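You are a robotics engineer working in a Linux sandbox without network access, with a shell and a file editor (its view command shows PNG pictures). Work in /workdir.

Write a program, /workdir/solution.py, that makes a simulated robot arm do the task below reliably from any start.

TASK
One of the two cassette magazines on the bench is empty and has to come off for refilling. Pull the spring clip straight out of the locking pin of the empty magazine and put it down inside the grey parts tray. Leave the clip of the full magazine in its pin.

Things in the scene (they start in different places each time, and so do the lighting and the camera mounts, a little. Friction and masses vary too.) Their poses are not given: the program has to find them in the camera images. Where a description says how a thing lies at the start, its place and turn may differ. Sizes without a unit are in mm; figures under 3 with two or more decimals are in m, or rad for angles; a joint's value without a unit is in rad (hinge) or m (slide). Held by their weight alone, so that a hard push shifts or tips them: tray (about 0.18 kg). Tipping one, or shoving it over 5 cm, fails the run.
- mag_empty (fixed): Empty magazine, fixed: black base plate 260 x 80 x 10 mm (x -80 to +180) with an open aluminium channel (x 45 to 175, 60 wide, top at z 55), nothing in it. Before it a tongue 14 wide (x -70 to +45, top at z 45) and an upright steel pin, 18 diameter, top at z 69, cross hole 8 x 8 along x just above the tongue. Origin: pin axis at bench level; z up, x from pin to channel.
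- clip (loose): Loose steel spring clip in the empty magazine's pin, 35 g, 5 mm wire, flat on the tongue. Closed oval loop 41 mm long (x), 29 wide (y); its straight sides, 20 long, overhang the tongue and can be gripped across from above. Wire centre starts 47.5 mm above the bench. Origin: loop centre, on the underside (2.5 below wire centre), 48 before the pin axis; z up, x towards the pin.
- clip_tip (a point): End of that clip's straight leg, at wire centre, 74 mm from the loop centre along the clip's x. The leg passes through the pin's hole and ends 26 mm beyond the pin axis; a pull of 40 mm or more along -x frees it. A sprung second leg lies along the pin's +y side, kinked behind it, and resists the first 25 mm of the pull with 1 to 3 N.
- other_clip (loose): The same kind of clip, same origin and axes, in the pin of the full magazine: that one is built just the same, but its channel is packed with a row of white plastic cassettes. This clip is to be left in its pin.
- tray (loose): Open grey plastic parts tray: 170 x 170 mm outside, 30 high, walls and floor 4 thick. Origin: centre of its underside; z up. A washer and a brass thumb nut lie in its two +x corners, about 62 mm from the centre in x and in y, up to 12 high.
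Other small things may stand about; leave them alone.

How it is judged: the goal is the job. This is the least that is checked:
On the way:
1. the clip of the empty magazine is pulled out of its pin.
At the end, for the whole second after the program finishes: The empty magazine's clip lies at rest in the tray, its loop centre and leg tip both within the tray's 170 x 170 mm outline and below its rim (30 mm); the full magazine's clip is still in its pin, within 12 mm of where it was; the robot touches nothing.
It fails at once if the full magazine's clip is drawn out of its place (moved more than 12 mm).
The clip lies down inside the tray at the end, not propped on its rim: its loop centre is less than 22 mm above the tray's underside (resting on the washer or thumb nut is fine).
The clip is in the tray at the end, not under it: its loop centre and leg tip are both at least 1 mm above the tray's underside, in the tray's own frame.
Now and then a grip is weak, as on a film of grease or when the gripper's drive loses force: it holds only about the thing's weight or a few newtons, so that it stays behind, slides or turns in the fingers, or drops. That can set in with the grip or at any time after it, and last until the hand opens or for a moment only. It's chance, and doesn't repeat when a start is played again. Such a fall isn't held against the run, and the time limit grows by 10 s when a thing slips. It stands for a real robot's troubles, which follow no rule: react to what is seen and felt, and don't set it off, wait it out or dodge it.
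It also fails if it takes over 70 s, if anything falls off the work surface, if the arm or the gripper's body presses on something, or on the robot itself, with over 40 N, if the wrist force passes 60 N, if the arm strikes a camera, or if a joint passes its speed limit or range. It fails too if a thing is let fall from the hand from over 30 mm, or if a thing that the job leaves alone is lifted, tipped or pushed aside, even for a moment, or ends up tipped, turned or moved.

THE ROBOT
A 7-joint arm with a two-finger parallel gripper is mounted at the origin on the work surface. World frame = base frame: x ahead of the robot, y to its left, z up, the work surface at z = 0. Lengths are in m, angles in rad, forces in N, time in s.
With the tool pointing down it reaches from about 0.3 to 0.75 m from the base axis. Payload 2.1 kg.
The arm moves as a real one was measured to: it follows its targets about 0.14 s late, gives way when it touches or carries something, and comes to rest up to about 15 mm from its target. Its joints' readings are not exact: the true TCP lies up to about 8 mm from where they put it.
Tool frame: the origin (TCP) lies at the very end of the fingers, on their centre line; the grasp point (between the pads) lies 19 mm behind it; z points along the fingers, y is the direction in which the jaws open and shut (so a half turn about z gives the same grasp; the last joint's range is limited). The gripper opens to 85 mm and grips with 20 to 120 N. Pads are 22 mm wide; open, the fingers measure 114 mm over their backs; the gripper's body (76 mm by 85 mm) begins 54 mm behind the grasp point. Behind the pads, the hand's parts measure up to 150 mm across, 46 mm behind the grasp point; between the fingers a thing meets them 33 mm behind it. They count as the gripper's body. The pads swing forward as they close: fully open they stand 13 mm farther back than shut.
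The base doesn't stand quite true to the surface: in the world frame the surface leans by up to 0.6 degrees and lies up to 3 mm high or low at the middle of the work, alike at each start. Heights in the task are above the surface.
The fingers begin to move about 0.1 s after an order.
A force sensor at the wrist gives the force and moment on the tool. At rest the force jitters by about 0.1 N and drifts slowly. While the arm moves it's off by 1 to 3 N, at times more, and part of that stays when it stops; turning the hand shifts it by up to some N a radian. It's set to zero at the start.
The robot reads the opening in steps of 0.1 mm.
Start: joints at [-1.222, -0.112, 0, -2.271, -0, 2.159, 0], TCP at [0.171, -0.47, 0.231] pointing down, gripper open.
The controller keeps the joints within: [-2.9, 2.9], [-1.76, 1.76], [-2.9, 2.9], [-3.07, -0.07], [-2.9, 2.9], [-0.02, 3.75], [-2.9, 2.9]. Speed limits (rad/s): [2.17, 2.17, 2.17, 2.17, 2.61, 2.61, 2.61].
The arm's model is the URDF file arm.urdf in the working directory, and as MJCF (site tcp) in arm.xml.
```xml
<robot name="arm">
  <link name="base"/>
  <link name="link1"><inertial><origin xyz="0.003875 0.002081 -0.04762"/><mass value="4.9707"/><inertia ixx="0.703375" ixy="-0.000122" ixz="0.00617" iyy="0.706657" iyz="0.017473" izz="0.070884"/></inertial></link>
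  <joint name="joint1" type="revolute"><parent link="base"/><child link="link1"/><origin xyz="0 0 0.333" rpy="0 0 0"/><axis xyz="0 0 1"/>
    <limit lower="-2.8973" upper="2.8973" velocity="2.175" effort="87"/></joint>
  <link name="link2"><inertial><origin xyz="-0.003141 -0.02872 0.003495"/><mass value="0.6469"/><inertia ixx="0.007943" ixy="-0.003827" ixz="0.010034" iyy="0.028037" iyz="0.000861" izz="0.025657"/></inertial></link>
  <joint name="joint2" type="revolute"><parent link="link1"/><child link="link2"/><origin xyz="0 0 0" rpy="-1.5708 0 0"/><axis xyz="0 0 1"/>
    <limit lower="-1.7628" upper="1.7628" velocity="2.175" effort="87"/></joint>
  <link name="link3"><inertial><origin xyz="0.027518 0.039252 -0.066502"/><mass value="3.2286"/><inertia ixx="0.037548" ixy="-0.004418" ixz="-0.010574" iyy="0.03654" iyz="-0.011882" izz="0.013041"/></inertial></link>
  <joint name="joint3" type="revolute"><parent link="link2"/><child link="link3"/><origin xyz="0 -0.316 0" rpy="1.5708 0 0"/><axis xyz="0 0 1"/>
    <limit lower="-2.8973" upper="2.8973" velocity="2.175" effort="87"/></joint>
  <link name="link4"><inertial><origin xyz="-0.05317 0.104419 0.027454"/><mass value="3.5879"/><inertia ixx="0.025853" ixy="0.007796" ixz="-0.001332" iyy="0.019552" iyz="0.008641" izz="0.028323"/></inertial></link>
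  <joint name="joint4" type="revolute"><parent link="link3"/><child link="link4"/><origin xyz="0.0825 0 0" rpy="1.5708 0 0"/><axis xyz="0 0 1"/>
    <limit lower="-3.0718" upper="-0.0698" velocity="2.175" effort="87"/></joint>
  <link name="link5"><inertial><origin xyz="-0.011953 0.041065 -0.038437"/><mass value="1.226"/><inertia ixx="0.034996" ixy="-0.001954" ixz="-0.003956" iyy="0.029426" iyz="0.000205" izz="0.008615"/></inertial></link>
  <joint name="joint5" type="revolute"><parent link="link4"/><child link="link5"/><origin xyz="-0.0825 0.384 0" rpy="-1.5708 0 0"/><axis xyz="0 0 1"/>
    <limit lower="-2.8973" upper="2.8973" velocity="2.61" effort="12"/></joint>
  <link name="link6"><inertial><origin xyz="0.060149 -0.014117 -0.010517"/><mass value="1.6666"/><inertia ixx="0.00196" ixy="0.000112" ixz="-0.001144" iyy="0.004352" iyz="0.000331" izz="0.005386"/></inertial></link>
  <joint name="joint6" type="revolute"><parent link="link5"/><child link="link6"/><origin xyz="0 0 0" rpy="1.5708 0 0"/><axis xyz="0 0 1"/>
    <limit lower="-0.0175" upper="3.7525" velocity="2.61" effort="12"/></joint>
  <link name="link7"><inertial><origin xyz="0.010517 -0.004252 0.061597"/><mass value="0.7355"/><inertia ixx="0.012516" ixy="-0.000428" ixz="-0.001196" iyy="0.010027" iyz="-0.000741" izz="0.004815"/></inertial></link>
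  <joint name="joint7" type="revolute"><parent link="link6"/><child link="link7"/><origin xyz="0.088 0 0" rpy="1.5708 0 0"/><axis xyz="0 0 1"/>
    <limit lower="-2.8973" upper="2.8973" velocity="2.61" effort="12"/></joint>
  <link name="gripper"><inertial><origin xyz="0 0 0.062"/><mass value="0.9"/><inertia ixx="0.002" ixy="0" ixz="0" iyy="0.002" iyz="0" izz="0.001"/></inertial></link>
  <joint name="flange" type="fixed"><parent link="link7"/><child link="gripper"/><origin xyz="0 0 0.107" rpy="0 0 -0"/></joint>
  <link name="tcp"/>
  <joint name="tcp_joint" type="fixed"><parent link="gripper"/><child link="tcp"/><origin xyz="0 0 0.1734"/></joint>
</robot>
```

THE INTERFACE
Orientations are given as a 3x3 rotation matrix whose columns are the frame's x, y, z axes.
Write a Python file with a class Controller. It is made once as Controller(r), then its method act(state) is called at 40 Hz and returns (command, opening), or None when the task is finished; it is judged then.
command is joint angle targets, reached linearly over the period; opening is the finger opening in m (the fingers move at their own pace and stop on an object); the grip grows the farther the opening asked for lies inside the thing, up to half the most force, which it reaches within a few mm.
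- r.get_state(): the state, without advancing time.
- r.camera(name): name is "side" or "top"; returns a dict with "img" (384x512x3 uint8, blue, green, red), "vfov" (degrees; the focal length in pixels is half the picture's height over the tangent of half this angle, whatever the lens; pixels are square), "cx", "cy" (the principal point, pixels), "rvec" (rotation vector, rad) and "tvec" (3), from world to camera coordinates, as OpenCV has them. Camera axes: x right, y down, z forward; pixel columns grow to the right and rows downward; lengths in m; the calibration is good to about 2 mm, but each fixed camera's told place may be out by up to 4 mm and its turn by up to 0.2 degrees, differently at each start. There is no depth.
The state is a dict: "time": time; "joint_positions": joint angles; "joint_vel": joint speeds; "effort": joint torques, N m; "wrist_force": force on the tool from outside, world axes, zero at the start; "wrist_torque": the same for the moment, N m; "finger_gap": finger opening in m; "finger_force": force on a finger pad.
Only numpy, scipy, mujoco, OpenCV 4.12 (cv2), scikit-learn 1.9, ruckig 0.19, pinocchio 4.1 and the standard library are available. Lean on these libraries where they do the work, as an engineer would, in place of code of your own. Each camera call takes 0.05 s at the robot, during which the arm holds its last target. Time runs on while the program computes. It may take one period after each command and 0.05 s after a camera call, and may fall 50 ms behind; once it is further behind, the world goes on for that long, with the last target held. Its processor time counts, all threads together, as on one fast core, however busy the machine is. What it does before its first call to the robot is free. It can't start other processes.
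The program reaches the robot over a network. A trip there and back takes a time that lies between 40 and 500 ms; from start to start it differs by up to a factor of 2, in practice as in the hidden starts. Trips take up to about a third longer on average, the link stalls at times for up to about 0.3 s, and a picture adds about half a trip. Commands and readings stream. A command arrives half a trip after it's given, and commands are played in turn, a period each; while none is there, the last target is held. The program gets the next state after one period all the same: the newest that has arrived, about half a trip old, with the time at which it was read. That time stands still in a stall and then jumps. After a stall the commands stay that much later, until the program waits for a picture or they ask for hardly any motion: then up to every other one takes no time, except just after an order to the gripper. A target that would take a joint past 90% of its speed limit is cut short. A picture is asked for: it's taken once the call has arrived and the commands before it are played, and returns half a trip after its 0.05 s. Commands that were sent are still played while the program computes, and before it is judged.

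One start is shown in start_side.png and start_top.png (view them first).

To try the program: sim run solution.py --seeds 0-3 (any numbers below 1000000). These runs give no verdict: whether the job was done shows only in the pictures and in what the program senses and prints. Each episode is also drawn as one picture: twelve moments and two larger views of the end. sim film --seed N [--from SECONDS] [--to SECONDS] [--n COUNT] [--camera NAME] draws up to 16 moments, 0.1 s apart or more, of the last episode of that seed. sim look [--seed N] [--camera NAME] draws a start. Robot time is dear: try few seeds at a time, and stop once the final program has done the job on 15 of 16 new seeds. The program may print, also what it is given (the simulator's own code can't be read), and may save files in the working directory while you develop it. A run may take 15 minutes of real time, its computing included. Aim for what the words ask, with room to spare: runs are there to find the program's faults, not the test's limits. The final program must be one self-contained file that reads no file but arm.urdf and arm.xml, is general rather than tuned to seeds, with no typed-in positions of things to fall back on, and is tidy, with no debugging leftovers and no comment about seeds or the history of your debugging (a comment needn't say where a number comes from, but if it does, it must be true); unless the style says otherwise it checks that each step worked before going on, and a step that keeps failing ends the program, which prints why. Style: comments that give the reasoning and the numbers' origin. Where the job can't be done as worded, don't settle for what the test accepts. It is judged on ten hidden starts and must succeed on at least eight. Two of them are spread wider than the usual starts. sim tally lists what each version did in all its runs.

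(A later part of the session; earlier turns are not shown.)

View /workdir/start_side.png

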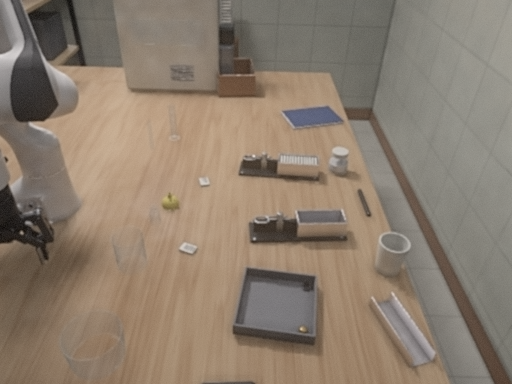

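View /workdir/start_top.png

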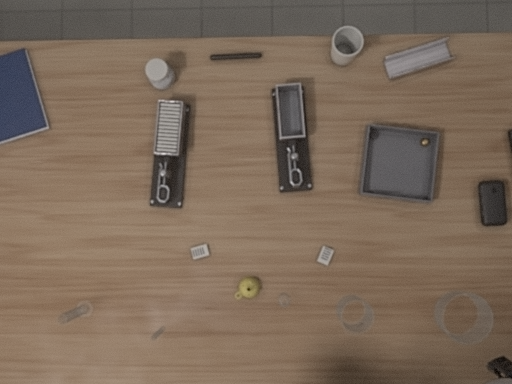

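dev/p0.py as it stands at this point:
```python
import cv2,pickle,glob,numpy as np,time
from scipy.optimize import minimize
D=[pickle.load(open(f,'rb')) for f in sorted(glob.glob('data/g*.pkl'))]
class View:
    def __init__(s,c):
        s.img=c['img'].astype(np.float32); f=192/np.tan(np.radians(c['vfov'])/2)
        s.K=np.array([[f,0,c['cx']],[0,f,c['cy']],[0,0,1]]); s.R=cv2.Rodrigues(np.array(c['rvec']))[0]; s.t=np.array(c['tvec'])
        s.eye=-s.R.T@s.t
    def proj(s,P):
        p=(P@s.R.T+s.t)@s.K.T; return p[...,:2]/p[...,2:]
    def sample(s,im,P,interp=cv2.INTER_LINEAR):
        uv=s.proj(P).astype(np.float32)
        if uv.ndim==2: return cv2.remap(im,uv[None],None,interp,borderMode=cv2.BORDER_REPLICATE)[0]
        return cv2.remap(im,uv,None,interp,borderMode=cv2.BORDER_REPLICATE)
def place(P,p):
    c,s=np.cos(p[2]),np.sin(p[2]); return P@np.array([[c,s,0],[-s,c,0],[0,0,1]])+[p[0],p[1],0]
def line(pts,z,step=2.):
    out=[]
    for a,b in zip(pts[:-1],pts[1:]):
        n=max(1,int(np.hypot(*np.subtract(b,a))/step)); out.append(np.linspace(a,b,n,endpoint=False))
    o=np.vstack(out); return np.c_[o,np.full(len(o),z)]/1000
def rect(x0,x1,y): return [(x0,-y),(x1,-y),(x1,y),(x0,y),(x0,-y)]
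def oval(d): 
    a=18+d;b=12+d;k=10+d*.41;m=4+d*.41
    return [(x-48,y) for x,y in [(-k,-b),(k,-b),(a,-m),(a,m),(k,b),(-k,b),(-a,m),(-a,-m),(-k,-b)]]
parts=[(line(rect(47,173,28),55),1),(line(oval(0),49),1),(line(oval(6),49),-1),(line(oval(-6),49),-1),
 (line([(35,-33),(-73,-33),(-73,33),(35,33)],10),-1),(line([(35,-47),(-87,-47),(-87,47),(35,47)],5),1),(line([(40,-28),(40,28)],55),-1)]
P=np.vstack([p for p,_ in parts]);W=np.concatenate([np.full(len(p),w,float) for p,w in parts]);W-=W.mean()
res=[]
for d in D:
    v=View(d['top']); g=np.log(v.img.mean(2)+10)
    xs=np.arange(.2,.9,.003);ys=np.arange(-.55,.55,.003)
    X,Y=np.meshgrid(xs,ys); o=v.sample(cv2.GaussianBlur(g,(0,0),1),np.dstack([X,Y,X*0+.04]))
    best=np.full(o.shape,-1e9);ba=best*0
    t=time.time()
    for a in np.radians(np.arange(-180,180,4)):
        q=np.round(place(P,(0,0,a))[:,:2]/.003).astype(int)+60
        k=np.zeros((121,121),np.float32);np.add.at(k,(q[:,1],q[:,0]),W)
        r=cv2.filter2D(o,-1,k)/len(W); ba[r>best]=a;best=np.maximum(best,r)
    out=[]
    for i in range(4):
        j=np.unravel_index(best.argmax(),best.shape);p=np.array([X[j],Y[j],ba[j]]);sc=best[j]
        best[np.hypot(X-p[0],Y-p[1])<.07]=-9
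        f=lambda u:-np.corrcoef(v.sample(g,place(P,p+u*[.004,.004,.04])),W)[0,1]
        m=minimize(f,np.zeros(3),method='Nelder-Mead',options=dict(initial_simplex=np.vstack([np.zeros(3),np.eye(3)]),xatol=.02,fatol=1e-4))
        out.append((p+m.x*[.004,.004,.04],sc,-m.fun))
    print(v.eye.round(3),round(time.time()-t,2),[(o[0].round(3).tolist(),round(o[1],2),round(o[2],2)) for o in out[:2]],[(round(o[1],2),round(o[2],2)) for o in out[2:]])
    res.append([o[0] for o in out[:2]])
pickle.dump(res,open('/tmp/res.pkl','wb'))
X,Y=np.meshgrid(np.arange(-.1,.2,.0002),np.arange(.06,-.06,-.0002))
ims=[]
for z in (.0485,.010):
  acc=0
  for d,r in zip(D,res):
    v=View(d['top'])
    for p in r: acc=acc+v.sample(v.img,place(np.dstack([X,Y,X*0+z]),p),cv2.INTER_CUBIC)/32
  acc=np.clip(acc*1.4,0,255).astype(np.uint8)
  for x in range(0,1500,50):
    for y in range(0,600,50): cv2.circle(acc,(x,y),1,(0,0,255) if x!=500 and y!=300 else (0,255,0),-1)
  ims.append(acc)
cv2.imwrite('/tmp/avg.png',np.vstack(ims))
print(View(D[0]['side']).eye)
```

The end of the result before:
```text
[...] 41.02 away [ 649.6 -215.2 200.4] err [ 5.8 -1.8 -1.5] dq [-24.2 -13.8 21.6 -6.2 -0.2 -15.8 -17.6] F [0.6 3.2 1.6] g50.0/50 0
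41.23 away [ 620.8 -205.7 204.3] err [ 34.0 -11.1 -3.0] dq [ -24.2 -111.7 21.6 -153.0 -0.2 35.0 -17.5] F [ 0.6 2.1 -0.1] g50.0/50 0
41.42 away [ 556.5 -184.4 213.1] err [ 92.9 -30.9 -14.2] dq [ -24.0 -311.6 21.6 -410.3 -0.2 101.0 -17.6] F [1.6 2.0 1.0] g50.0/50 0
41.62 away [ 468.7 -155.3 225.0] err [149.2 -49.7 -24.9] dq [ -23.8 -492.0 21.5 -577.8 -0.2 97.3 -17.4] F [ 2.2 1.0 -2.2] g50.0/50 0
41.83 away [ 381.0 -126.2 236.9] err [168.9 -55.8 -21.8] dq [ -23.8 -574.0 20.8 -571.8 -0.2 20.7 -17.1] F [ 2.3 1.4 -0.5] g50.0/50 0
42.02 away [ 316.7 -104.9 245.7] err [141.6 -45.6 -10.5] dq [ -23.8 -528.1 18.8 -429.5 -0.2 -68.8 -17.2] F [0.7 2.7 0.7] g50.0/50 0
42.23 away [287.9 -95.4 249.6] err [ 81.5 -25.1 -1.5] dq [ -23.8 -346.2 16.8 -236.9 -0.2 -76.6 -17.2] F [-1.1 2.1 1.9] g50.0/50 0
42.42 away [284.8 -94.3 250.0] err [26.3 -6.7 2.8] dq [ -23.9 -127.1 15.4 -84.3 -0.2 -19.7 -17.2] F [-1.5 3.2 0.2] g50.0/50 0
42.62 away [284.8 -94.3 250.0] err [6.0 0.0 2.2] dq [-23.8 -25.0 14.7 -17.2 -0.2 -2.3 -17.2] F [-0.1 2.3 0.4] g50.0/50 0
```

```bash
cd /workdir; cat > dev/fit.py <<'E'
import pickle,sys,numpy as np,cv2
np.set_printoptions(precision=1,suppress=True,linewidth=200)
log,pics=pickle.load(open(sys.argv[1],'rb'))
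q=np.array([l['joint_positions'] for l in log]);c=np.array([l['cmd'] for l in log]);v=np.array([l['joint_vel'] for l in log])
for j in range(7):
    best=None
    for k in range(3,16):
        e=c[:-k,j]-q[k:,j];vv=v[k:,j];m=abs(vv)>.015
        if m.sum()<10: continue
        A=np.c_[vv,np.sign(vv),vv*0+1][m];x=np.linalg.lstsq(A,e[m],rcond=None)[0];r=np.std(A@x-e[m])
        if best is None or r<best[0]: best=(r,k,x*1000)
    print(j+1,best)
exec(open('dev/p0.py').read().split('def place')[0])
rows=[]
for n in (2,3):
    row=[]
    for tag,st,*cs in pics[1:]:
        v=View(cs[n-2]);l=min(log,key=lambda l:abs(l['time']-st['time']));x=l['x'] if tag!='away' else np.array([.68,-.21,0])
        u=v.proj(x[None])[0]
        im=cv2.resize(cv2.getRectSubPix(cs[n-2]['img'],(90,100),tuple(map(float,u))),None,fx=3,fy=3,interpolation=cv2.INTER_CUBIC);cv2.circle(im,(135,150),2,(0,0,255),-1);row.append(im)
    rows.append(np.hstack(row))
cv2.imwrite('/tmp/c.png',np.vstack(rows))
E
python dev/fit.py data/e_2764.pkl
```

View /tmp/c.png

```text
1 (np.float64(0.0032911644934038886), 10, array([58.4, 14.4, -4. ]))
2 (np.float64(0.01036837571278794), 14, array([21.9, 11.2, -9.6]))
3 (np.float64(0.013017177838588566), 15, array([651.1, -11.4,  -1.2]))
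4 (np.float64(0.013100338137267376), 12, array([90.4,  9.1, -6.6]))
5 None
6 (np.float64(0.010207418687670536), 9, array([72.5, 14.9, -3.2]))
7 (np.float64(0.004762402695817585), 11, array([36.2,  9.5, -8.3]))
```

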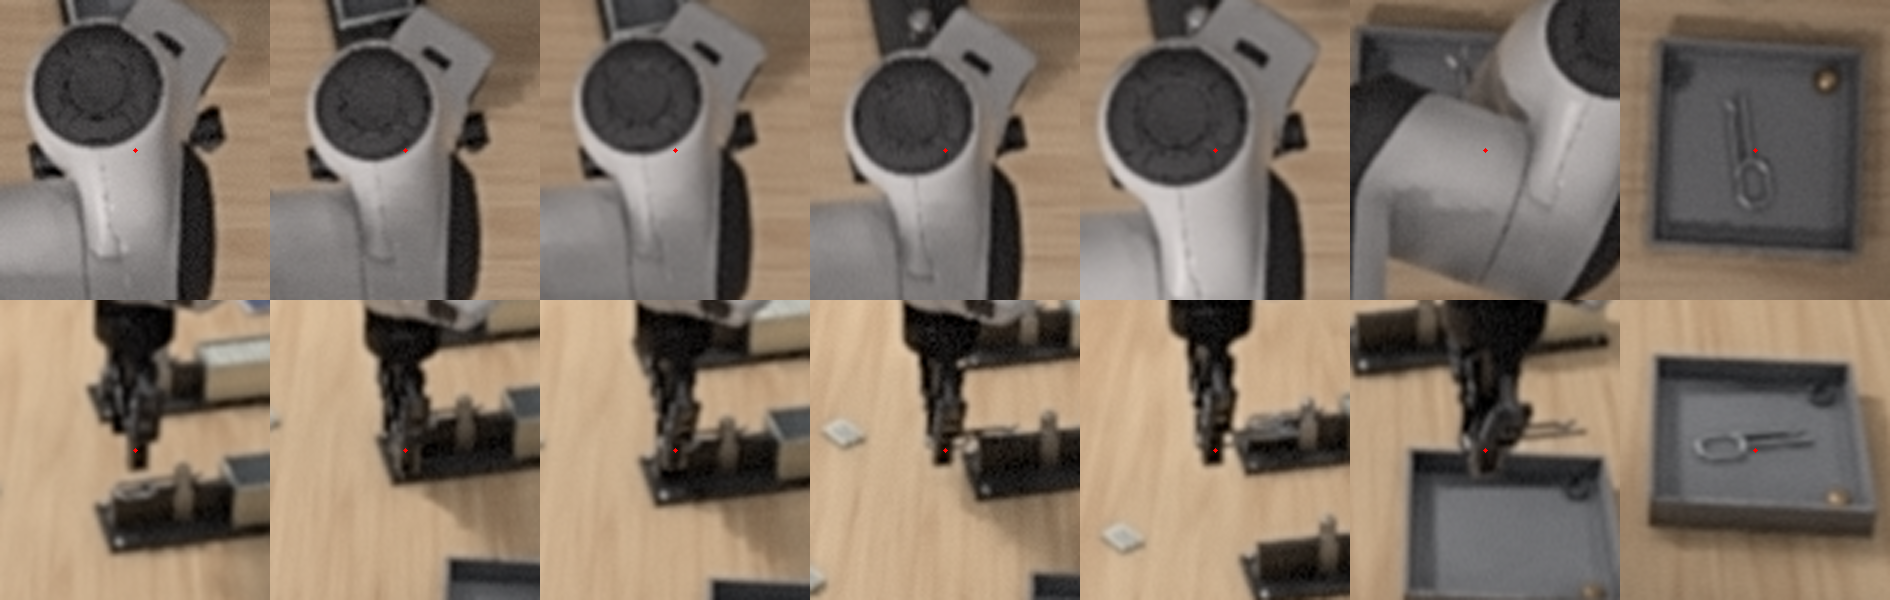

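```bash
cd /workdir; cat > solution.py <<'E'
"""Pull the spring clip out of the empty magazine's pin and lay it in the tray.

Plan
  1. From the start pose, where the arm hides nothing, find both magazines and the
     tray in the top picture and tell the empty magazine from the full one.
  2. Straddle the clip's loop and touch the base plate: camera, joint readings and
     bench are each some mm out, and the touch gives the true height.
  3. Grip the loop near the fingertips and pull along the magazine's axis, giving
     way to side forces. Lift, carry, lower until the tray's floor is felt, let go.
  4. Return to the start pose and look for the clip. If it is not in the tray (it
     stayed in the pin or fell), fetch it from where it is seen.

Units are m, rad, N and s; only the shape outlines are written in mm. A planar pose
is (x, y, yaw), a hand pose (x, y, z, yaw) with the tool pointing down.
"""
import os
from collections import namedtuple

import cv2
import mujoco
import numpy as np
from ruckig import InputParameter, Ruckig, Trajectory
from scipy.optimize import differential_evolution
from scipy.spatial.transform import Rotation

# ---- Sizes from the task description ----
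PLATE_TOP = 0.010
WIRE_HEIGHT = 0.0475            # wire centre of a clip in its pin
WIRE_RADIUS = 0.0025
LOOP_X = -0.048                 # loop centre, from the pin axis
CLIP_TIP = 0.074                # leg tip, from the loop centre
TRAY_HALF, TRAY_WALL, TRAY_RIM = 0.085, 0.004, 0.030
FULL_OPENING, PAD_SWING = 0.085, 0.013
DT = 1 / 40

# ---- Grasp and path ----
STRADDLE = 0.062                # 16 mm to spare each side of the 29 mm loop, yet over the 80 mm plate
SQUEEZE = 0.015                 # far enough inside the loop for the full grip
LOOP_GAP = 0.022                # a loop held across its straight sides reads 26 mm; less means it slid
EMPTY_GAP = SQUEEZE + 0.002     # the fingers all but reached their order: nothing between them
GRIP_DEPTH = 0.009              # wire this far up the pads: a sure hold, and only 7 mm to fall on release
PULL = 0.060                    # 40 mm frees the clip; the rest covers droop and creep in the pads
TRAVEL_Z = 0.16                 # a clip hanging tip down (74 mm) still clears the pins (69 mm)
HEIGHT_DOUBT = 0.016            # joint readings 8 mm, bench height 3 mm, its lean 4 mm over 0.4 m
TOUCH_FORCE = 4.0               # above the 1 to 3 N by which the sensor is off in motion
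JAM_FORCE = 20.0                # far more than the job needs, a third of the wrist's limit
MAX_TRIES = 4

# ---- Arm ----
# Each joint sticks until its target is some 10 to 25 mrad away (measured). Adding the low
# end of that toward the target removes most of the droop and cannot cause hunting.
FRICTION_LEAD = np.array([0.012, 0.010, 0.012, 0.013, 0.008, 0.010, 0.010])
LAG = 0.45                      # order to reading: network trip plus servo lag, 0.35 s measured, rounded up
Pace = namedtuple("Pace", "speed acceleration")
FAST, CARRY = Pace(0.40, 0.9), Pace(0.25, 0.5)
NEAR, DRAW, FEEL = Pace(0.06, 0.3), Pace(0.035, 0.15), Pace(0.02, 0.2)


class StepFailed(Exception):
    """This try went wrong; another may work."""


class GiveUp(Exception):
    """Going on would be useless or unsafe."""


# ======================================== Geometry ========================================

def wrap(angle, period=2 * np.pi):
    return (angle + period / 2) % period - period / 2


def to_world(points, pose):
    """Points (n, 3) of a thing at a planar pose (3,), or at many (k, 3) giving (k, n, 3)."""
    x, y, yaw = np.moveaxis(np.asarray(pose, float)[..., None], -2, 0)
    px, py, pz = np.asarray(points, float).T
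    c, s = np.cos(yaw), np.sin(yaw)
    return np.stack([x + c * px - s * py, y + s * px + c * py, pz + 0 * x], axis=-1)


def to_local(points, pose):
    return Rotation.from_euler("z", -pose[2]).apply(np.asarray(points) - [pose[0], pose[1], 0])


def hand_pose(pose, x, z):
    """Hand pose on a thing's x axis, with the jaws shutting across that axis."""
    return np.r_[to_world([[x, 0, z]], pose)[0], pose[2]]


def pad_setback(gap):
    """How far the fingertips stand behind the TCP; they swing on an arc, hence the square."""
    return PAD_SWING * (gap / FULL_OPENING) ** 2


def outline(corners, z, step=2.5):
    """Evenly spaced points (m) along a polyline given in mm."""
    points = np.vstack([np.linspace(a, b, max(1, round(np.hypot(*np.subtract(b, a)) / step)), endpoint=False)
                        for a, b in zip(corners, corners[1:])])
    return np.c_[points, np.full(len(points), z)] / 1000


def rectangle(x0, x1, half_width, z, step=5.0):
    return outline([(x0, -half_width), (x1, -half_width), (x1, half_width), (x0, half_width),
                    (x0, -half_width)], z, step)


def pattern(on, off):
    """Points and weights that score (mean over `on`) minus (mean over `off`)."""
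    on, off = np.vstack(on), np.vstack(off)
    return np.vstack([on, off]), np.r_[np.full(len(on), 1 / len(on)), np.full(len(off), -1 / len(off))]


# The wire's centre line about the loop centre. Overall sizes are the task's; the loop's
# corners and the kink of the sprung leg were read off an average of top pictures.
WIRE = np.vstack([
    outline([(-10, -12), (10, -12), (18, -4), (18, 4), (10, 12), (-10, 12), (-18, 4), (-18, -4), (-10, -12)], 0),
    outline([(20, 0), (74, 0)], 0),
    outline([(12, 12), (56, 12), (62, 8.5), (70, 13)], 0)])
SEATED_WIRE = WIRE + [LOOP_X, 0, WIRE_HEIGHT]
# Outlines: just inside the thing it is grey, black or white; just outside it is wood.
MAGAZINE_OUTLINE = pattern([rectangle(-73, 172, 30, 15), rectangle(-60, 160, 15, 15)], [rectangle(-92, 195, 52, 10)])
TRAY_OUTLINE = pattern([rectangle(-79, 79, 79, 20), rectangle(-40, 40, 40, 4)], [rectangle(-94, 94, 94, 20)])
# The thin bright lines of a magazine: the channel's rim and the clip.
MAGAZINE_LINES = np.vstack([rectangle(47, 173, 28, 55), SEATED_WIRE])


# ========================================= Vision =========================================

def blur(image, sigma):
    return cv2.GaussianBlur(image, (0, 0), sigma)


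def thin_lines(image):
    """Keep features as narrow as the wire (2 pixels); drop shading and broad patches."""
    return blur(image, 0.6) - blur(image, 2.5)


def maximise(score, low, high, population=15):
    """Best point in a box and its score; `score` rates many points (k, n) at once."""
    best = differential_evolution(lambda x: -score(x.T), list(zip(low, high)), popsize=population, maxiter=50,
                                  tol=1e-3, polish=False, vectorized=True, updating="deferred", rng=0)
    return best.x, -best.fun


class View:
    """The mean of some pictures from one camera, with its calibration."""

    def __init__(self, shots):
        shot = shots[0]
        self.image = np.mean([s["img"] for s in shots], axis=0).astype(np.float32)
        self.focal = self.image.shape[0] / 2 / np.tan(np.radians(shot["vfov"]) / 2)
        self.centre = np.array([shot["cx"], shot["cy"]])
        self.rotation = cv2.Rodrigues(np.asarray(shot["rvec"], float))[0]
        self.translation = np.asarray(shot["tvec"], float).ravel()
        self.eye = -self.rotation.T @ self.translation

    def project(self, points):
        p = points @ self.rotation.T + self.translation
        return self.focal * p[..., :2] / p[..., 2:] + self.centre

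    def sample(self, image, points):
        """Values of an image at world points (..., 3)."""
        pixels = self.project(points).astype(np.float32)
        values = cv2.remap(image, pixels.reshape(-1, pixels.shape[-2], 2), None, cv2.INTER_LINEAR)
        return values.reshape(pixels.shape[:-1])

    def along_ray(self, points, z):
        """The points at height z that this camera sees in the same place as `points`."""
        ray = points - self.eye
        return self.eye + ray * ((z - self.eye[2]) / ray[..., 2])[..., None]

    def log_grey(self):
        """On a log scale, contrast is the same in light and in shadow."""
        return np.log(self.image.mean(axis=2) + 10)

    def not_wood(self):
        """0 where the colour is as warm as the bench's (the picture's median), 1 where half that or less."""
        blue, _, red = cv2.split(blur(self.image, 0.7))
        warmth = (red - blue) / (red + blue + 30)
        return np.clip(2.2 - 2.4 * warmth / np.median(warmth), 0, 1)

    def scan(self, image, points, weights, yaws, cell, count=1):
        """The best few planar poses of a pattern anywhere within the arm's reach, with their scores."""
        middle = points.mean(axis=0)
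        x, y = np.meshgrid(np.arange(0.15, 0.95, cell), np.arange(-0.6, 0.6, cell))
        plan = self.sample(image, np.dstack([x, y, np.full(x.shape, middle[2])]))
        radius = np.linalg.norm(points - middle, axis=1).max()
        half = int(radius / cell) + 2
        scores, best_yaw = np.full(x.shape, -np.inf), np.zeros(x.shape)
        for yaw in yaws:
            cells = np.round(to_world(points - middle, (0, 0, yaw)) / cell).astype(int) + half
            kernel = np.zeros((2 * half + 1, 2 * half + 1), np.float32)
            np.add.at(kernel, (cells[:, 1], cells[:, 0]), weights)
            response = cv2.filter2D(plan, -1, kernel, borderType=cv2.BORDER_REPLICATE)
            best_yaw[response > scores] = yaw
            scores = np.maximum(scores, response)
        found = []
        for _ in range(count):
            i = np.unravel_index(scores.argmax(), scores.shape)
            origin = to_world([-middle], (x[i], y[i], best_yaw[i]))[0]
            found.append((np.r_[origin[:2], best_yaw[i]], scores[i]))
            scores[np.hypot(x - x[i], y - y[i]) < radius / 2] = -np.inf
        return found

    def refine(self, image, points, weights, pose):
        """Polish a scanned pose, now with every point at its true height."""
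        span = np.array([0.012, 0.012, 0.1])
        return maximise(lambda poses: self.sample(image, to_world(points, poses)) @ weights, pose - span, pose + span)


def find_tray(top):
    mask = blur(top.not_wood(), 1.5)
    (pose, _), = top.scan(mask, *TRAY_OUTLINE, np.radians(np.arange(-45, 45, 4)), 0.005)
    pose, score = top.refine(mask, *TRAY_OUTLINE, pose)
    if score < 0.65:                # measured: the tray scores about 0.9, anything else under 0.6
        raise StepFailed(f"no tray seen (match {score:.2f})")
    return pose


def find_magazines(top):
    """Planar poses of the empty and the full magazine."""
    grey = top.log_grey()
    lines, weights = thin_lines(grey), np.full(len(MAGAZINE_LINES), 1 / len(MAGAZINE_LINES))
    found = []
    for pose, _ in top.scan(blur(top.not_wood(), 1), *MAGAZINE_OUTLINE, np.radians(np.arange(-90, 90, 3)), 0.005, 4):
        # The outline fits either way round; the lines decide. The plate's middle is at x = 50 mm.
        turned = np.r_[to_world([[0.1, 0, 0]], pose)[0, :2], wrap(pose[2] + np.pi)]
        pose, score = max((top.refine(lines, MAGAZINE_LINES, weights, p) for p in (pose, turned)), key=lambda f: f[1])
        if score > 0.1 and all(np.hypot(*(pose - other)[:2]) > 0.05 for other in found):
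            found.append(pose)
        if len(found) == 2:
            break
    else:
        raise StepFailed(f"{len(found)} of the two magazines seen")

    # Cassettes are white and make stripes across the channel. The stripes decide, because
    # bare aluminium can glint as brightly as white plastic.
    inside = np.array([(x, y, 0.053) for x in np.arange(0.058, 0.162, 0.001) for y in np.linspace(-0.014, 0.014, 8)])
    stripes = [top.sample(lines, to_world(inside, pose)).reshape(-1, 8).mean(axis=1).std() for pose in found]
    if max(stripes) < 1.5 * min(stripes):
        raise StepFailed("cannot tell the empty magazine from the full one")
    return found[np.argmin(stripes)], found[np.argmax(stripes)]


def pixel_shift(side, tray):
    """Shift that makes the side camera agree with the top one on where the tray is."""
    corners = [(x, y, z) for x in (-TRAY_HALF, TRAY_HALF) for y in (-TRAY_HALF, TRAY_HALF) for z in (0, TRAY_RIM)]
    hull = cv2.convexHull(side.project(to_world(corners, tray)).astype(np.float32))
    silhouette = np.zeros(side.image.shape[:2], np.uint8)
    cv2.fillConvexPoly(silhouette, np.round(hull * 16).astype(np.int32), 1, shift=4)
    rim = silhouette - blur(silhouette.astype(np.float32), 2)
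    rows, columns = np.nonzero(abs(rim) > 0.05)
    pixels, mask = np.c_[columns, rows], side.not_wood()

    def score(shifts):
        return cv2.remap(mask, (pixels + shifts[:, None]).astype(np.float32), None, cv2.INTER_LINEAR) @ rim[rows, columns]

    return maximise(score, (-6, -6), (6, 6))[0]      # 6 pixels: both cameras' stated errors together


Clip = namedtuple("Clip", "centre rotation on_tongue")


class Scene:
    """What stands on the bench, and first pictures to compare later ones with."""

    def __init__(self, top, side):
        self.empty, self.full = find_magazines(top)
        self.tray = find_tray(top)
        self.side_shift = pixel_shift(side, self.tray)
        side.centre += self.side_shift
        self.backgrounds = [self.without_clip(view) for view in (top, side)]

    def seated_clip(self):
        return Clip(hand_pose(self.empty, LOOP_X, WIRE_HEIGHT)[:3], Rotation.from_euler("z", self.empty[2]), True)

    def without_clip(self, view):
        """The picture with the clip painted out, so that it counts as new wherever it is, even in the pin."""
        mask = np.zeros(view.image.shape[:2], np.uint8)
        for pixel in view.project(to_world(SEATED_WIRE, self.empty)):
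            cv2.circle(mask, tuple(int(round(v)) for v in pixel), 2, 1, -1)
        # An opening wider than the wire removes thin bright lines and keeps their dark ground.
        return np.where(mask[..., None], cv2.morphologyEx(view.image, cv2.MORPH_OPEN, np.ones((5, 5))), view.image)

    @staticmethod
    def new_lines(view, background):
        """Thin things that were not there before. Steel mirrors its surroundings, so any change counts."""
        gain = (blur(view.image, 10) + 5) / (blur(background, 10) + 5)
        change = np.linalg.norm(blur(view.image - gain * background, 0.6), axis=2)
        # The median change is the pixel noise; capping keeps one glint from outweighing a whole wire.
        return thin_lines(np.tanh(change / (8 * np.median(change))))

    def find_clip(self, top, side):
        """The clip as it lies now, or None."""
        side.centre += self.side_shift
        in_top, in_side = (self.new_lines(v, b) for v, b in zip((top, side), self.backgrounds))

        def match(centres, rotations):
            wire = np.einsum("kij,nj->kni", rotations.as_matrix(), WIRE) + centres[:, None]
            sunk = np.maximum(0, -wire[..., 2].min(axis=1))        # no part can lie below the bench
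            return (2 * top.sample(in_top, wire) + side.sample(in_side, wire)).mean(axis=1) / 3 - 10 * sunk

        # Still on the tongue: it can only have slid along it and swung a little.
        def on_tongue(p):
            centres = to_world(np.c_[p[:, :2], np.full(len(p), WIRE_HEIGHT)], self.empty)
            return centres, Rotation.from_euler("z", self.empty[2] + p[:, 2:])

        p, score = maximise(lambda p: match(*on_tongue(p)), (-0.092, -0.010, -0.25), (-0.028, 0.010, 0.25), 40)
        fits = [(1.15 * score, *on_tongue(p[None]), True)]          # the simpler account wins a near tie

        # Loose, either face up: the top view fixes its line of sight, the side view its height and tilt.
        for roll, mirror in ((0, [1, 1, 1]), (np.pi, [1, -1, 1])):
            (pose, _), = top.scan(in_top, WIRE * mirror, np.ones(len(WIRE)), np.radians(np.arange(0, 360, 6)), 0.0025)

            def loose(p):
                centres = top.along_ray(np.c_[pose[:2] + p[:, :2], np.zeros(len(p))], p[:, 2])
                return centres, Rotation.from_euler("ZYX", p[:, 3:] + [pose[2], 0, roll])

            p, score = maximise(lambda p: match(*loose(p)), (-0.012, -0.012, 0, -0.3, -0.8, -0.8),
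                                (0.012, 0.012, 0.07, 0.3, 0.8, 0.8), 30)
            fits.append((score, *loose(p[None]), False))

        score, centres, rotations, seated = max(fits, key=lambda fit: fit[0])
        return Clip(centres[0], rotations[0], seated) if score > 0.07 else None

    def in_tray(self, clip):
        """Loop and tip both within the walls, and neither up on the rim."""
        ends = to_local(clip.centre + clip.rotation.apply([[0, 0, 0], [CLIP_TIP, 0, 0]]), self.tray)
        return abs(ends[:, :2]).max() < TRAY_HALF - TRAY_WALL / 2 and ends[0, 2] < 0.020 and ends[1, 2] < 0.027


# ========================================== Arm ===========================================

class Arm:
    """Straight-line moves of the hand. Methods that take time are generators: one yield, one period."""

    def __init__(self, state):
        self.model = mujoco.MjModel.from_xml_path(os.path.join(os.path.dirname(os.path.abspath(__file__)), "arm.xml"))
        self.data = mujoco.MjData(self.model)
        self.forces = []
        self.sense(state)
        self.goal = self.pose.copy()
        self.goal_joints = self.joints.copy()
        self.trim = np.zeros(7)
        self.opening = FULL_OPENING

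    def kinematics(self, joints):
        self.data.qpos[:] = joints
        mujoco.mj_kinematics(self.model, self.data)
        mujoco.mj_comPos(self.model, self.data)
        jacobian = np.zeros((6, 7))
        mujoco.mj_jacSite(self.model, self.data, jacobian[:3], jacobian[3:], self.model.site("tcp").id)
        site = self.data.site("tcp")
        return site.xpos.copy(), site.xmat.reshape(3, 3).copy(), jacobian

    def sense(self, state):
        self.joints = np.array(state["joint_positions"])
        self.joint_speed = abs(np.array(state["joint_vel"])).max()
        self.gap = state["finger_gap"]
        position, rotation, _ = self.kinematics(self.joints)
        self.pose = np.r_[position, np.arctan2(rotation[1, 0], rotation[0, 0])]
        self.forces = self.forces[-2:] + [state["wrist_force"]]
        self.force = np.median(self.forces, axis=0)     # a lone spike is not a touch

    def command(self):
        """Joint targets and opening for this period."""
        wanted = Rotation.from_euler("ZX", [self.goal[3], np.pi]).as_matrix()
        for _ in range(2):          # Newton steps; the goal moves little in a period
            position, rotation, jacobian = self.kinematics(self.goal_joints)
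            jacobian[:, 2] = 0      # joint 3 stays put, which leaves one solution, elbow up
            error = np.r_[self.goal[:3] - position, Rotation.from_matrix(wanted @ rotation.T).as_rotvec()]
            self.goal_joints += np.linalg.lstsq(jacobian, error, rcond=None)[0]
        lead = FRICTION_LEAD * np.clip((self.goal_joints - self.joints) / 0.003, -1, 1)
        return self.goal_joints + lead + self.trim, self.opening

    def wait(self, seconds, stop=lambda: False):
        """Returns whether `stop` ended the wait."""
        for _ in range(round(seconds / DT)):
            if stop():
                return True
            yield
        return False

    def move(self, target, pace, stop=lambda: False, finish=LAG):
        """Go straight to a hand pose and give the arm `finish` s to catch up. Returns whether `stop` ended it."""
        step = np.asarray(target) - self.goal
        length = max(np.linalg.norm(step[:3]), 0.3 * abs(step[3]), 1e-4)    # a radian counts as 0.3 m
        limits = InputParameter(1)
        limits.target_position = [length]
        limits.max_velocity, limits.max_acceleration = [pace.speed], [pace.acceleration]
        limits.max_jerk = [8 * pace.acceleration]
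        profile = Trajectory(1)
        Ruckig(1).calculate(limits, profile)
        times = np.minimum(np.arange(0, profile.duration + DT, DT), profile.duration)
        for advance in np.diff([profile.at_time(t)[0][0] for t in times]):
            if stop():
                return True
            self.goal += step * advance / length        # in steps, so that give_way() can add its own
            yield
        return (yield from self.wait(finish, stop))

    def settle(self, tolerance=0.0025, patience=1.5):
        """In free air, integrate away what droop is left. The gain of 1.5/s is stable with the lag."""
        for _ in range(round(patience / DT)):
            if np.linalg.norm((self.goal - self.pose)[:3]) < tolerance and self.joint_speed < 0.03:
                return
            self.trim = np.clip(self.trim + 1.5 * DT * (self.goal_joints - self.joints), -0.02, 0.02)
            yield
        if np.linalg.norm((self.goal - self.pose)[:3]) > 0.012:
            raise StepFailed("the arm does not reach its target")

    def stay(self):
        """Stop pushing: where the hand is becomes its goal."""
        self.goal[:3] = self.pose[:3]

    def lower(self, target, pace, zero, force=TOUCH_FORCE, finish=LAG):
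        """Move until something pushes back up. Returns whether it did."""
        return (yield from self.move(target, pace, lambda: self.force[2] - zero[2] > force, finish))

    def give_way(self, zero):
        """Yield for one period to forces across the hand's x axis, beyond the sensor's error in motion."""
        turn = Rotation.from_euler("z", self.goal[3])
        force = turn.inv().apply(self.force - zero) * [0, 1, 1]
        # 1.2 mm/s per N against an arm of about 1 N/mm: a loop slow enough for the lag.
        self.goal[:3] += turn.apply(force - np.clip(force, -2, 2)) * 0.0012 * DT

    def open(self, opening):
        self.opening = opening
        if not (yield from self.wait(2, lambda: abs(self.gap - opening) < 0.002)):
            raise GiveUp("the fingers do not open")


# ========================================== Task ==========================================

class Controller:
    def __init__(self, r):
        self.robot = r
        self.arm = Arm(r.get_state())
        self.home = self.arm.pose.copy()
        self.scene = None
        self.bench_z = None         # TCP reading with shut fingertips on the bench, once felt
        self.steps = self.run()

    def act(self, state):
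        self.arm.sense(state)
        try:
            next(self.steps)
        except StopIteration:
            return None
        return self.arm.command()

    def run(self):
        try:
            yield from self.survey()
            clip = self.scene.seated_clip()
            for _ in range(MAX_TRIES):
                try:
                    yield from (self.pull_out(clip) if clip.on_tongue else self.pick_up(clip))
                    yield from self.put_down()
                except StepFailed as trouble:
                    print(f"Try failed: {trouble}.")
                yield from self.withdraw()
                clip = yield from self.look_for_clip()
                if self.scene.in_tray(clip):
                    print("Done: the clip is seen lying in the tray.")
                    return
            raise GiveUp(f"the clip is not in the tray after {MAX_TRIES} tries")
        except GiveUp as reason:
            print(f"Stopped: {reason}.")

    def views(self):
        """Two pictures from the top camera, which matters most, are averaged against noise."""
        return View([self.robot.camera("top") for _ in range(2)]), View([self.robot.camera("side")])

    def survey(self):
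        for _ in range(MAX_TRIES):
            try:
                self.scene = Scene(*self.views())
                return
            except StepFailed as trouble:
                print(f"Survey failed: {trouble}.")
            yield
        raise GiveUp("the scene cannot be made out")

    def look_for_clip(self):
        for _ in range(2):
            top, side = self.views()
            clip = self.scene.find_clip(top, side)
            if clip is not None:
                return clip
            yield
        raise GiveUp("the clip is nowhere to be seen")

    def approach(self, above, opening):
        """Come down to a hand pose from travel height; returns the force reading there, at rest."""
        arm = self.arm
        arm.opening = opening
        yield from arm.move(np.r_[above[:2], TRAVEL_Z, above[3]], FAST, finish=0)
        yield from arm.move(above, CARRY)
        yield from arm.settle()
        return arm.force

    def feel_plate(self, over_loop, zero):
        """With the fingers either side of the loop, touch the base plate to learn the true height."""
        arm = self.arm
        plate = PLATE_TOP - pad_setback(STRADDLE)
        touched = yield from arm.lower(np.r_[over_loop[:2], plate + HEIGHT_DOUBT, over_loop[3]], NEAR, zero, finish=0)
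        if not touched:
            touched = yield from arm.lower(np.r_[over_loop[:2], plate - 2 * HEIGHT_DOUBT, over_loop[3]], FEEL, zero)
        error = arm.pose[2] - plate
        if not touched or abs(error) > HEIGHT_DOUBT:
            raise StepFailed("the fingers did not come down on the base plate")
        self.bench_z = error

    def grip(self):
        """Shut the fingers, letting the hand centre itself on what they meet. Returns the force before."""
        arm = self.arm
        zero = arm.force
        while arm.opening > SQUEEZE:
            arm.opening = max(SQUEEZE, arm.opening - 0.07 * DT)
            arm.give_way(zero)
            yield
        for _ in range(round(LAG / DT)):
            arm.give_way(zero)
            yield
        if arm.gap < EMPTY_GAP:
            raise StepFailed("the fingers shut on nothing")
        return zero

    def pull_out(self, clip):
        """Grip a clip that lies on the tongue, draw it clear of the pin and lift it."""
        arm, magazine = self.arm, self.scene.empty
        x = to_local(clip.centre, magazine)[0]
        over_loop = hand_pose(magazine, x, WIRE_HEIGHT + 0.025)
        zero = yield from self.approach(over_loop, STRADDLE)
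        if self.bench_z is None:
            yield from self.feel_plate(over_loop, zero)
        grip_z = self.bench_z + WIRE_HEIGHT - GRIP_DEPTH
        yield from arm.move(hand_pose(magazine, x, grip_z), NEAR)
        yield from arm.settle()
        zero = yield from self.grip()

        def trouble():
            arm.give_way(zero)
            return arm.gap < LOOP_GAP or np.linalg.norm(arm.force - zero) > JAM_FORCE

        end = LOOP_X - PULL
        step = hand_pose(magazine, end, 0) - hand_pose(magazine, x, 0)
        if (yield from arm.move(arm.goal + step, DRAW, trouble)):
            raise StepFailed("the clip slid in the fingers" if arm.gap < LOOP_GAP else "the clip jams in the pin")
        if to_local(arm.pose[:3], magazine)[0] > end + 0.015:
            raise StepFailed("the pull fell short")
        yield from self.lift()

    def pick_up(self, clip):
        """Grip a fallen clip across its loop and lift it."""
        arm = self.arm
        # Nearer than half the straddle plus a finger plus half a clip, the hand could shift the other clip.
        if np.linalg.norm(to_world(SEATED_WIRE, self.scene.full)[:, :2] - clip.centre[:2], axis=1).min() < 0.05:
            raise GiveUp("the clip lies too near the full magazine's clip")
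        if not 0.28 < np.hypot(*clip.centre[:2]) < 0.78:
            raise GiveUp("the clip lies out of reach")
        # Either way round gives the same grasp; take the one that suits the last joint's range.
        across = clip.rotation.apply([0, 1, 0])
        bearing = np.arctan2(clip.centre[1], clip.centre[0])
        yaw = bearing + wrap(np.arctan2(-across[0], across[1]) - bearing, np.pi)
        heading = clip.rotation.apply([1, 0, 0])
        self.reversed = heading[0] * np.cos(yaw) + heading[1] * np.sin(yaw) < 0

        def at(z):
            return np.r_[clip.centre[:2], self.bench_z + z, yaw]

        opening = 0.052
        zero = yield from self.approach(at(clip.centre[2] + 0.035), opening)
        # Down to whatever it lies on, or until a propped-up loop is well between the pads.
        if (yield from arm.lower(at(clip.centre[2] - 0.025), FEEL, zero)):
            # Shutting swings the pads forward; rise by that much so that they end just above the ground.
            arm.goal[2] = arm.pose[2] + pad_setback(opening) - pad_setback(LOOP_GAP)
            yield from arm.wait(LAG)
        yield from self.grip()
        yield from self.lift()

    def lift(self):
        """Rise slowly at first: a clip weighs 0.35 N, so a pull downward means that something is caught."""
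        arm = self.arm
        zero = arm.force
        if (yield from arm.move(arm.goal + [0, 0, 0.03, 0], NEAR, lambda: zero[2] - arm.force[2] > 2 * TOUCH_FORCE, 0)):
            raise StepFailed("the clip is caught")
        yield from self.carry(np.r_[arm.goal[:2], TRAVEL_Z, arm.goal[3]])

    def carry(self, target, finish=0):
        if (yield from self.arm.move(target, CARRY, lambda: self.arm.gap < EMPTY_GAP, finish)):
            raise StepFailed("the clip fell out of the fingers")

    def put_down(self):
        """Lay the clip along the middle of the tray, where it has 33 mm to spare at each end."""
        arm, tray = self.arm, self.scene.tray
        yaw = arm.goal[3] + wrap(tray[2] - arm.goal[3], np.pi / 2)
        ahead = -1 if getattr(self, "reversed", False) else 1
        floor = self.bench_z + TRAY_WALL

        def at(x, height):
            return hand_pose((*tray[:2], yaw), ahead * x, floor + height)

        # The last part of the way slants backward. A clip that has swung tip down in a weak
        # grip then trails its tip on the floor and is laid flat, not stood on end.
        loop_x = -0.027             # the clip spans -20 to 74 mm about its loop centre
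        yield from self.carry(at(loop_x + 0.04, TRAVEL_Z))
        yield from self.carry(at(loop_x + 0.04, 0.08), LAG)
        yield from arm.settle(0.004)
        zero, limit = arm.force, TOUCH_FORCE
        for target, pace in ((at(loop_x, 0.04), NEAR), (at(loop_x, 0.012), NEAR), (at(loop_x, -0.025), FEEL)):
            while (yield from arm.lower(target, pace, zero, limit, LAG if pace is FEEL else 0)):
                if arm.pose[2] - floor < 0.015:
                    arm.stay()
                    yield from arm.open(0.045)
                    return
                if limit > TOUCH_FORCE:
                    raise GiveUp("something is in the way above the tray's floor")
                # Touch too early: the tip hangs down. Ease the grip so that the clip can turn level.
                arm.opening, limit = arm.gap + 0.001, JAM_FORCE
                arm.stay()
                yield from arm.wait(LAG)
        raise GiveUp("the tray's floor was not felt")

    def withdraw(self):
        """Let go of anything still held, rise, and return to the start pose, out of the cameras' way."""
        arm = self.arm
        arm.stay()
        yield from arm.open(max(arm.opening, 0.045))
        yield from arm.move(np.r_[arm.goal[:2], max(arm.goal[2], TRAVEL_Z), arm.goal[3]], FAST, finish=0)
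        yield from arm.move(self.home, FAST)
E
cat > dev/percep.py <<'E'
import sys;sys.path.insert(0,'/workdir')
import solution as S,pickle,glob,numpy as np,time,cv2
np.set_printoptions(precision=3,suppress=True,linewidth=200)
tiles=[]
for f in sorted(glob.glob('data/g*.pkl')):
    d=pickle.load(open(f,'rb'));t=time.process_time()
    top,side=S.View([d['top']]),S.View([d['side']]);sc=S.Scene(top,side);t=time.process_time()-t
    g=top.log_grey();L=S.thin_lines(g)
    inside=np.array([(x, y, 0.053) for x in np.arange(0.058, 0.162, 0.001) for y in np.linspace(-0.014, 0.014, 8)])
    P=(sc.empty,sc.full)
    t2=time.process_time();c=sc.find_clip(S.View([d['top']]*1),S.View([d['side']])) if 0 else None
    print(sc.empty,sc.side_shift.round(1),'line',np.array([top.sample(L,S.to_world(S.MAGAZINE_LINES,p)).mean() for p in P]),'stripe',np.array([top.sample(L,S.to_world(inside,p)).reshape(-1,8).mean(1).std() for p in P]),'bri',np.array([top.sample(g,S.to_world(inside,p)).mean() for p in P]),'tray',round(top.sample(S.blur(top.not_wood(),1.5),S.to_world(S.TRAY_OUTLINE[0],sc.tray))@S.TRAY_OUTLINE[1],2),round(t,2))
    row=[]
    for v,b in zip((top,side),sc.backgrounds):
      for im,draw in ((v.image,1),(b,0)):
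        u=v.project(S.to_world([[-.01,0,.04]],sc.empty))[0].round()
        o=cv2.resize(cv2.getRectSubPix(im.astype(np.uint8),(61,61),tuple(u)),None,fx=4,fy=4,interpolation=cv2.INTER_CUBIC)
        if draw:
          for p in v.project(S.to_world(S.MAGAZINE_LINES,sc.empty)): cv2.circle(o,tuple(((p-u+30.5)*4-.5).round().astype(int).tolist()),0,(0,0,255))
        row.append(o)
    tiles.append(np.hstack(row))
cv2.imwrite('/tmp/t.png',np.vstack([np.hstack(tiles[i:i+2]) for i in range(0,16,2)]))
E
python dev/percep.py
```

View /tmp/t.png

```text
[0.616 0.068 0.222] [1. 3.] line [0.355 0.249] stripe [0.031 0.053] bri [4.388 4.938] tray 0.89 0.31
[ 0.553 -0.092  0.043] [0. 0.] line [0.408 0.336] stripe [0.022 0.071] bri [4.319 4.964] tray 0.9 0.31
[ 0.622  0.249 -0.207] [-0.  2.] line [0.433 0.333] stripe [0.027 0.056] bri [4.187 4.9  ] tray 0.9 0.3
[ 0.508 -0.256 -0.244] [-1.  1.] line [0.355 0.274] stripe [0.03  0.054] bri [4.489 5.005] tray 0.9 0.32
[ 0.454 -0.156 -0.109] [-2.  2.] line [0.398 0.338] stripe [0.017 0.058] bri [4.32  4.962] tray 0.91 0.29
[ 0.58  -0.25  -0.134] [1. 2.] line [0.379 0.288] stripe [0.032 0.053] bri [4.49  5.044] tray 0.92 0.3
[ 0.596  0.328 -0.214] [-0.  3.] line [0.327 0.254] stripe [0.021 0.056] bri [4.638 4.899] tray 0.91 0.3
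[ 0.651 -0.222 -0.057] [-0.  1.] line [0.266 0.236] stripe [0.024 0.054] bri [4.36  4.937] tray 0.92 0.31
[0.563 0.3   0.14 ] [0. 1.] line [0.36  0.365] stripe [0.031 0.054] bri [4.351 4.973] tray 0.88 0.3
[ 0.475 -0.206  0.137] [1. 3.] line [0.413 0.284] stripe [0.012 0.061] bri [4.367 4.964] tray 0.92 0.31
[ 0.488 -0.305 -0.174] [2. 2.] line [0.346 0.202] stripe [0.026 0.046] bri [4.428 4.973] tray 0.91 0.31
[ 0.448  0.158 -0.242] [1. 2.] line [0.36  0.314] stripe [0.011 0.06 ] bri [4.403 4.839] tray 0.92 0.31
[ 0.493 -0.059  0.183] [0. 2.] line [0.404 0.242] stripe [0.021 0.066] bri [4.507 5.002] tray 0.83 0.31
[ 0.57  -0.231 -0.121] [-2. -6.] line [0.351 0.291] stripe [0.019 0.053] bri [4.51  5.028] tray 0.89 0.32
[ 0.52  -0.15  -0.158] [-2. -2.] line [0.465 0.39 ] stripe [0.028 0.069] bri [4.493 5.01 ] tray 0.9 0.3
[ 0.533  0.231 -0.23 ] [-0.  2.] line [0.33  0.305] stripe [0.019 0.057] bri [4.565 5.004] tray 0.88 0.3
```

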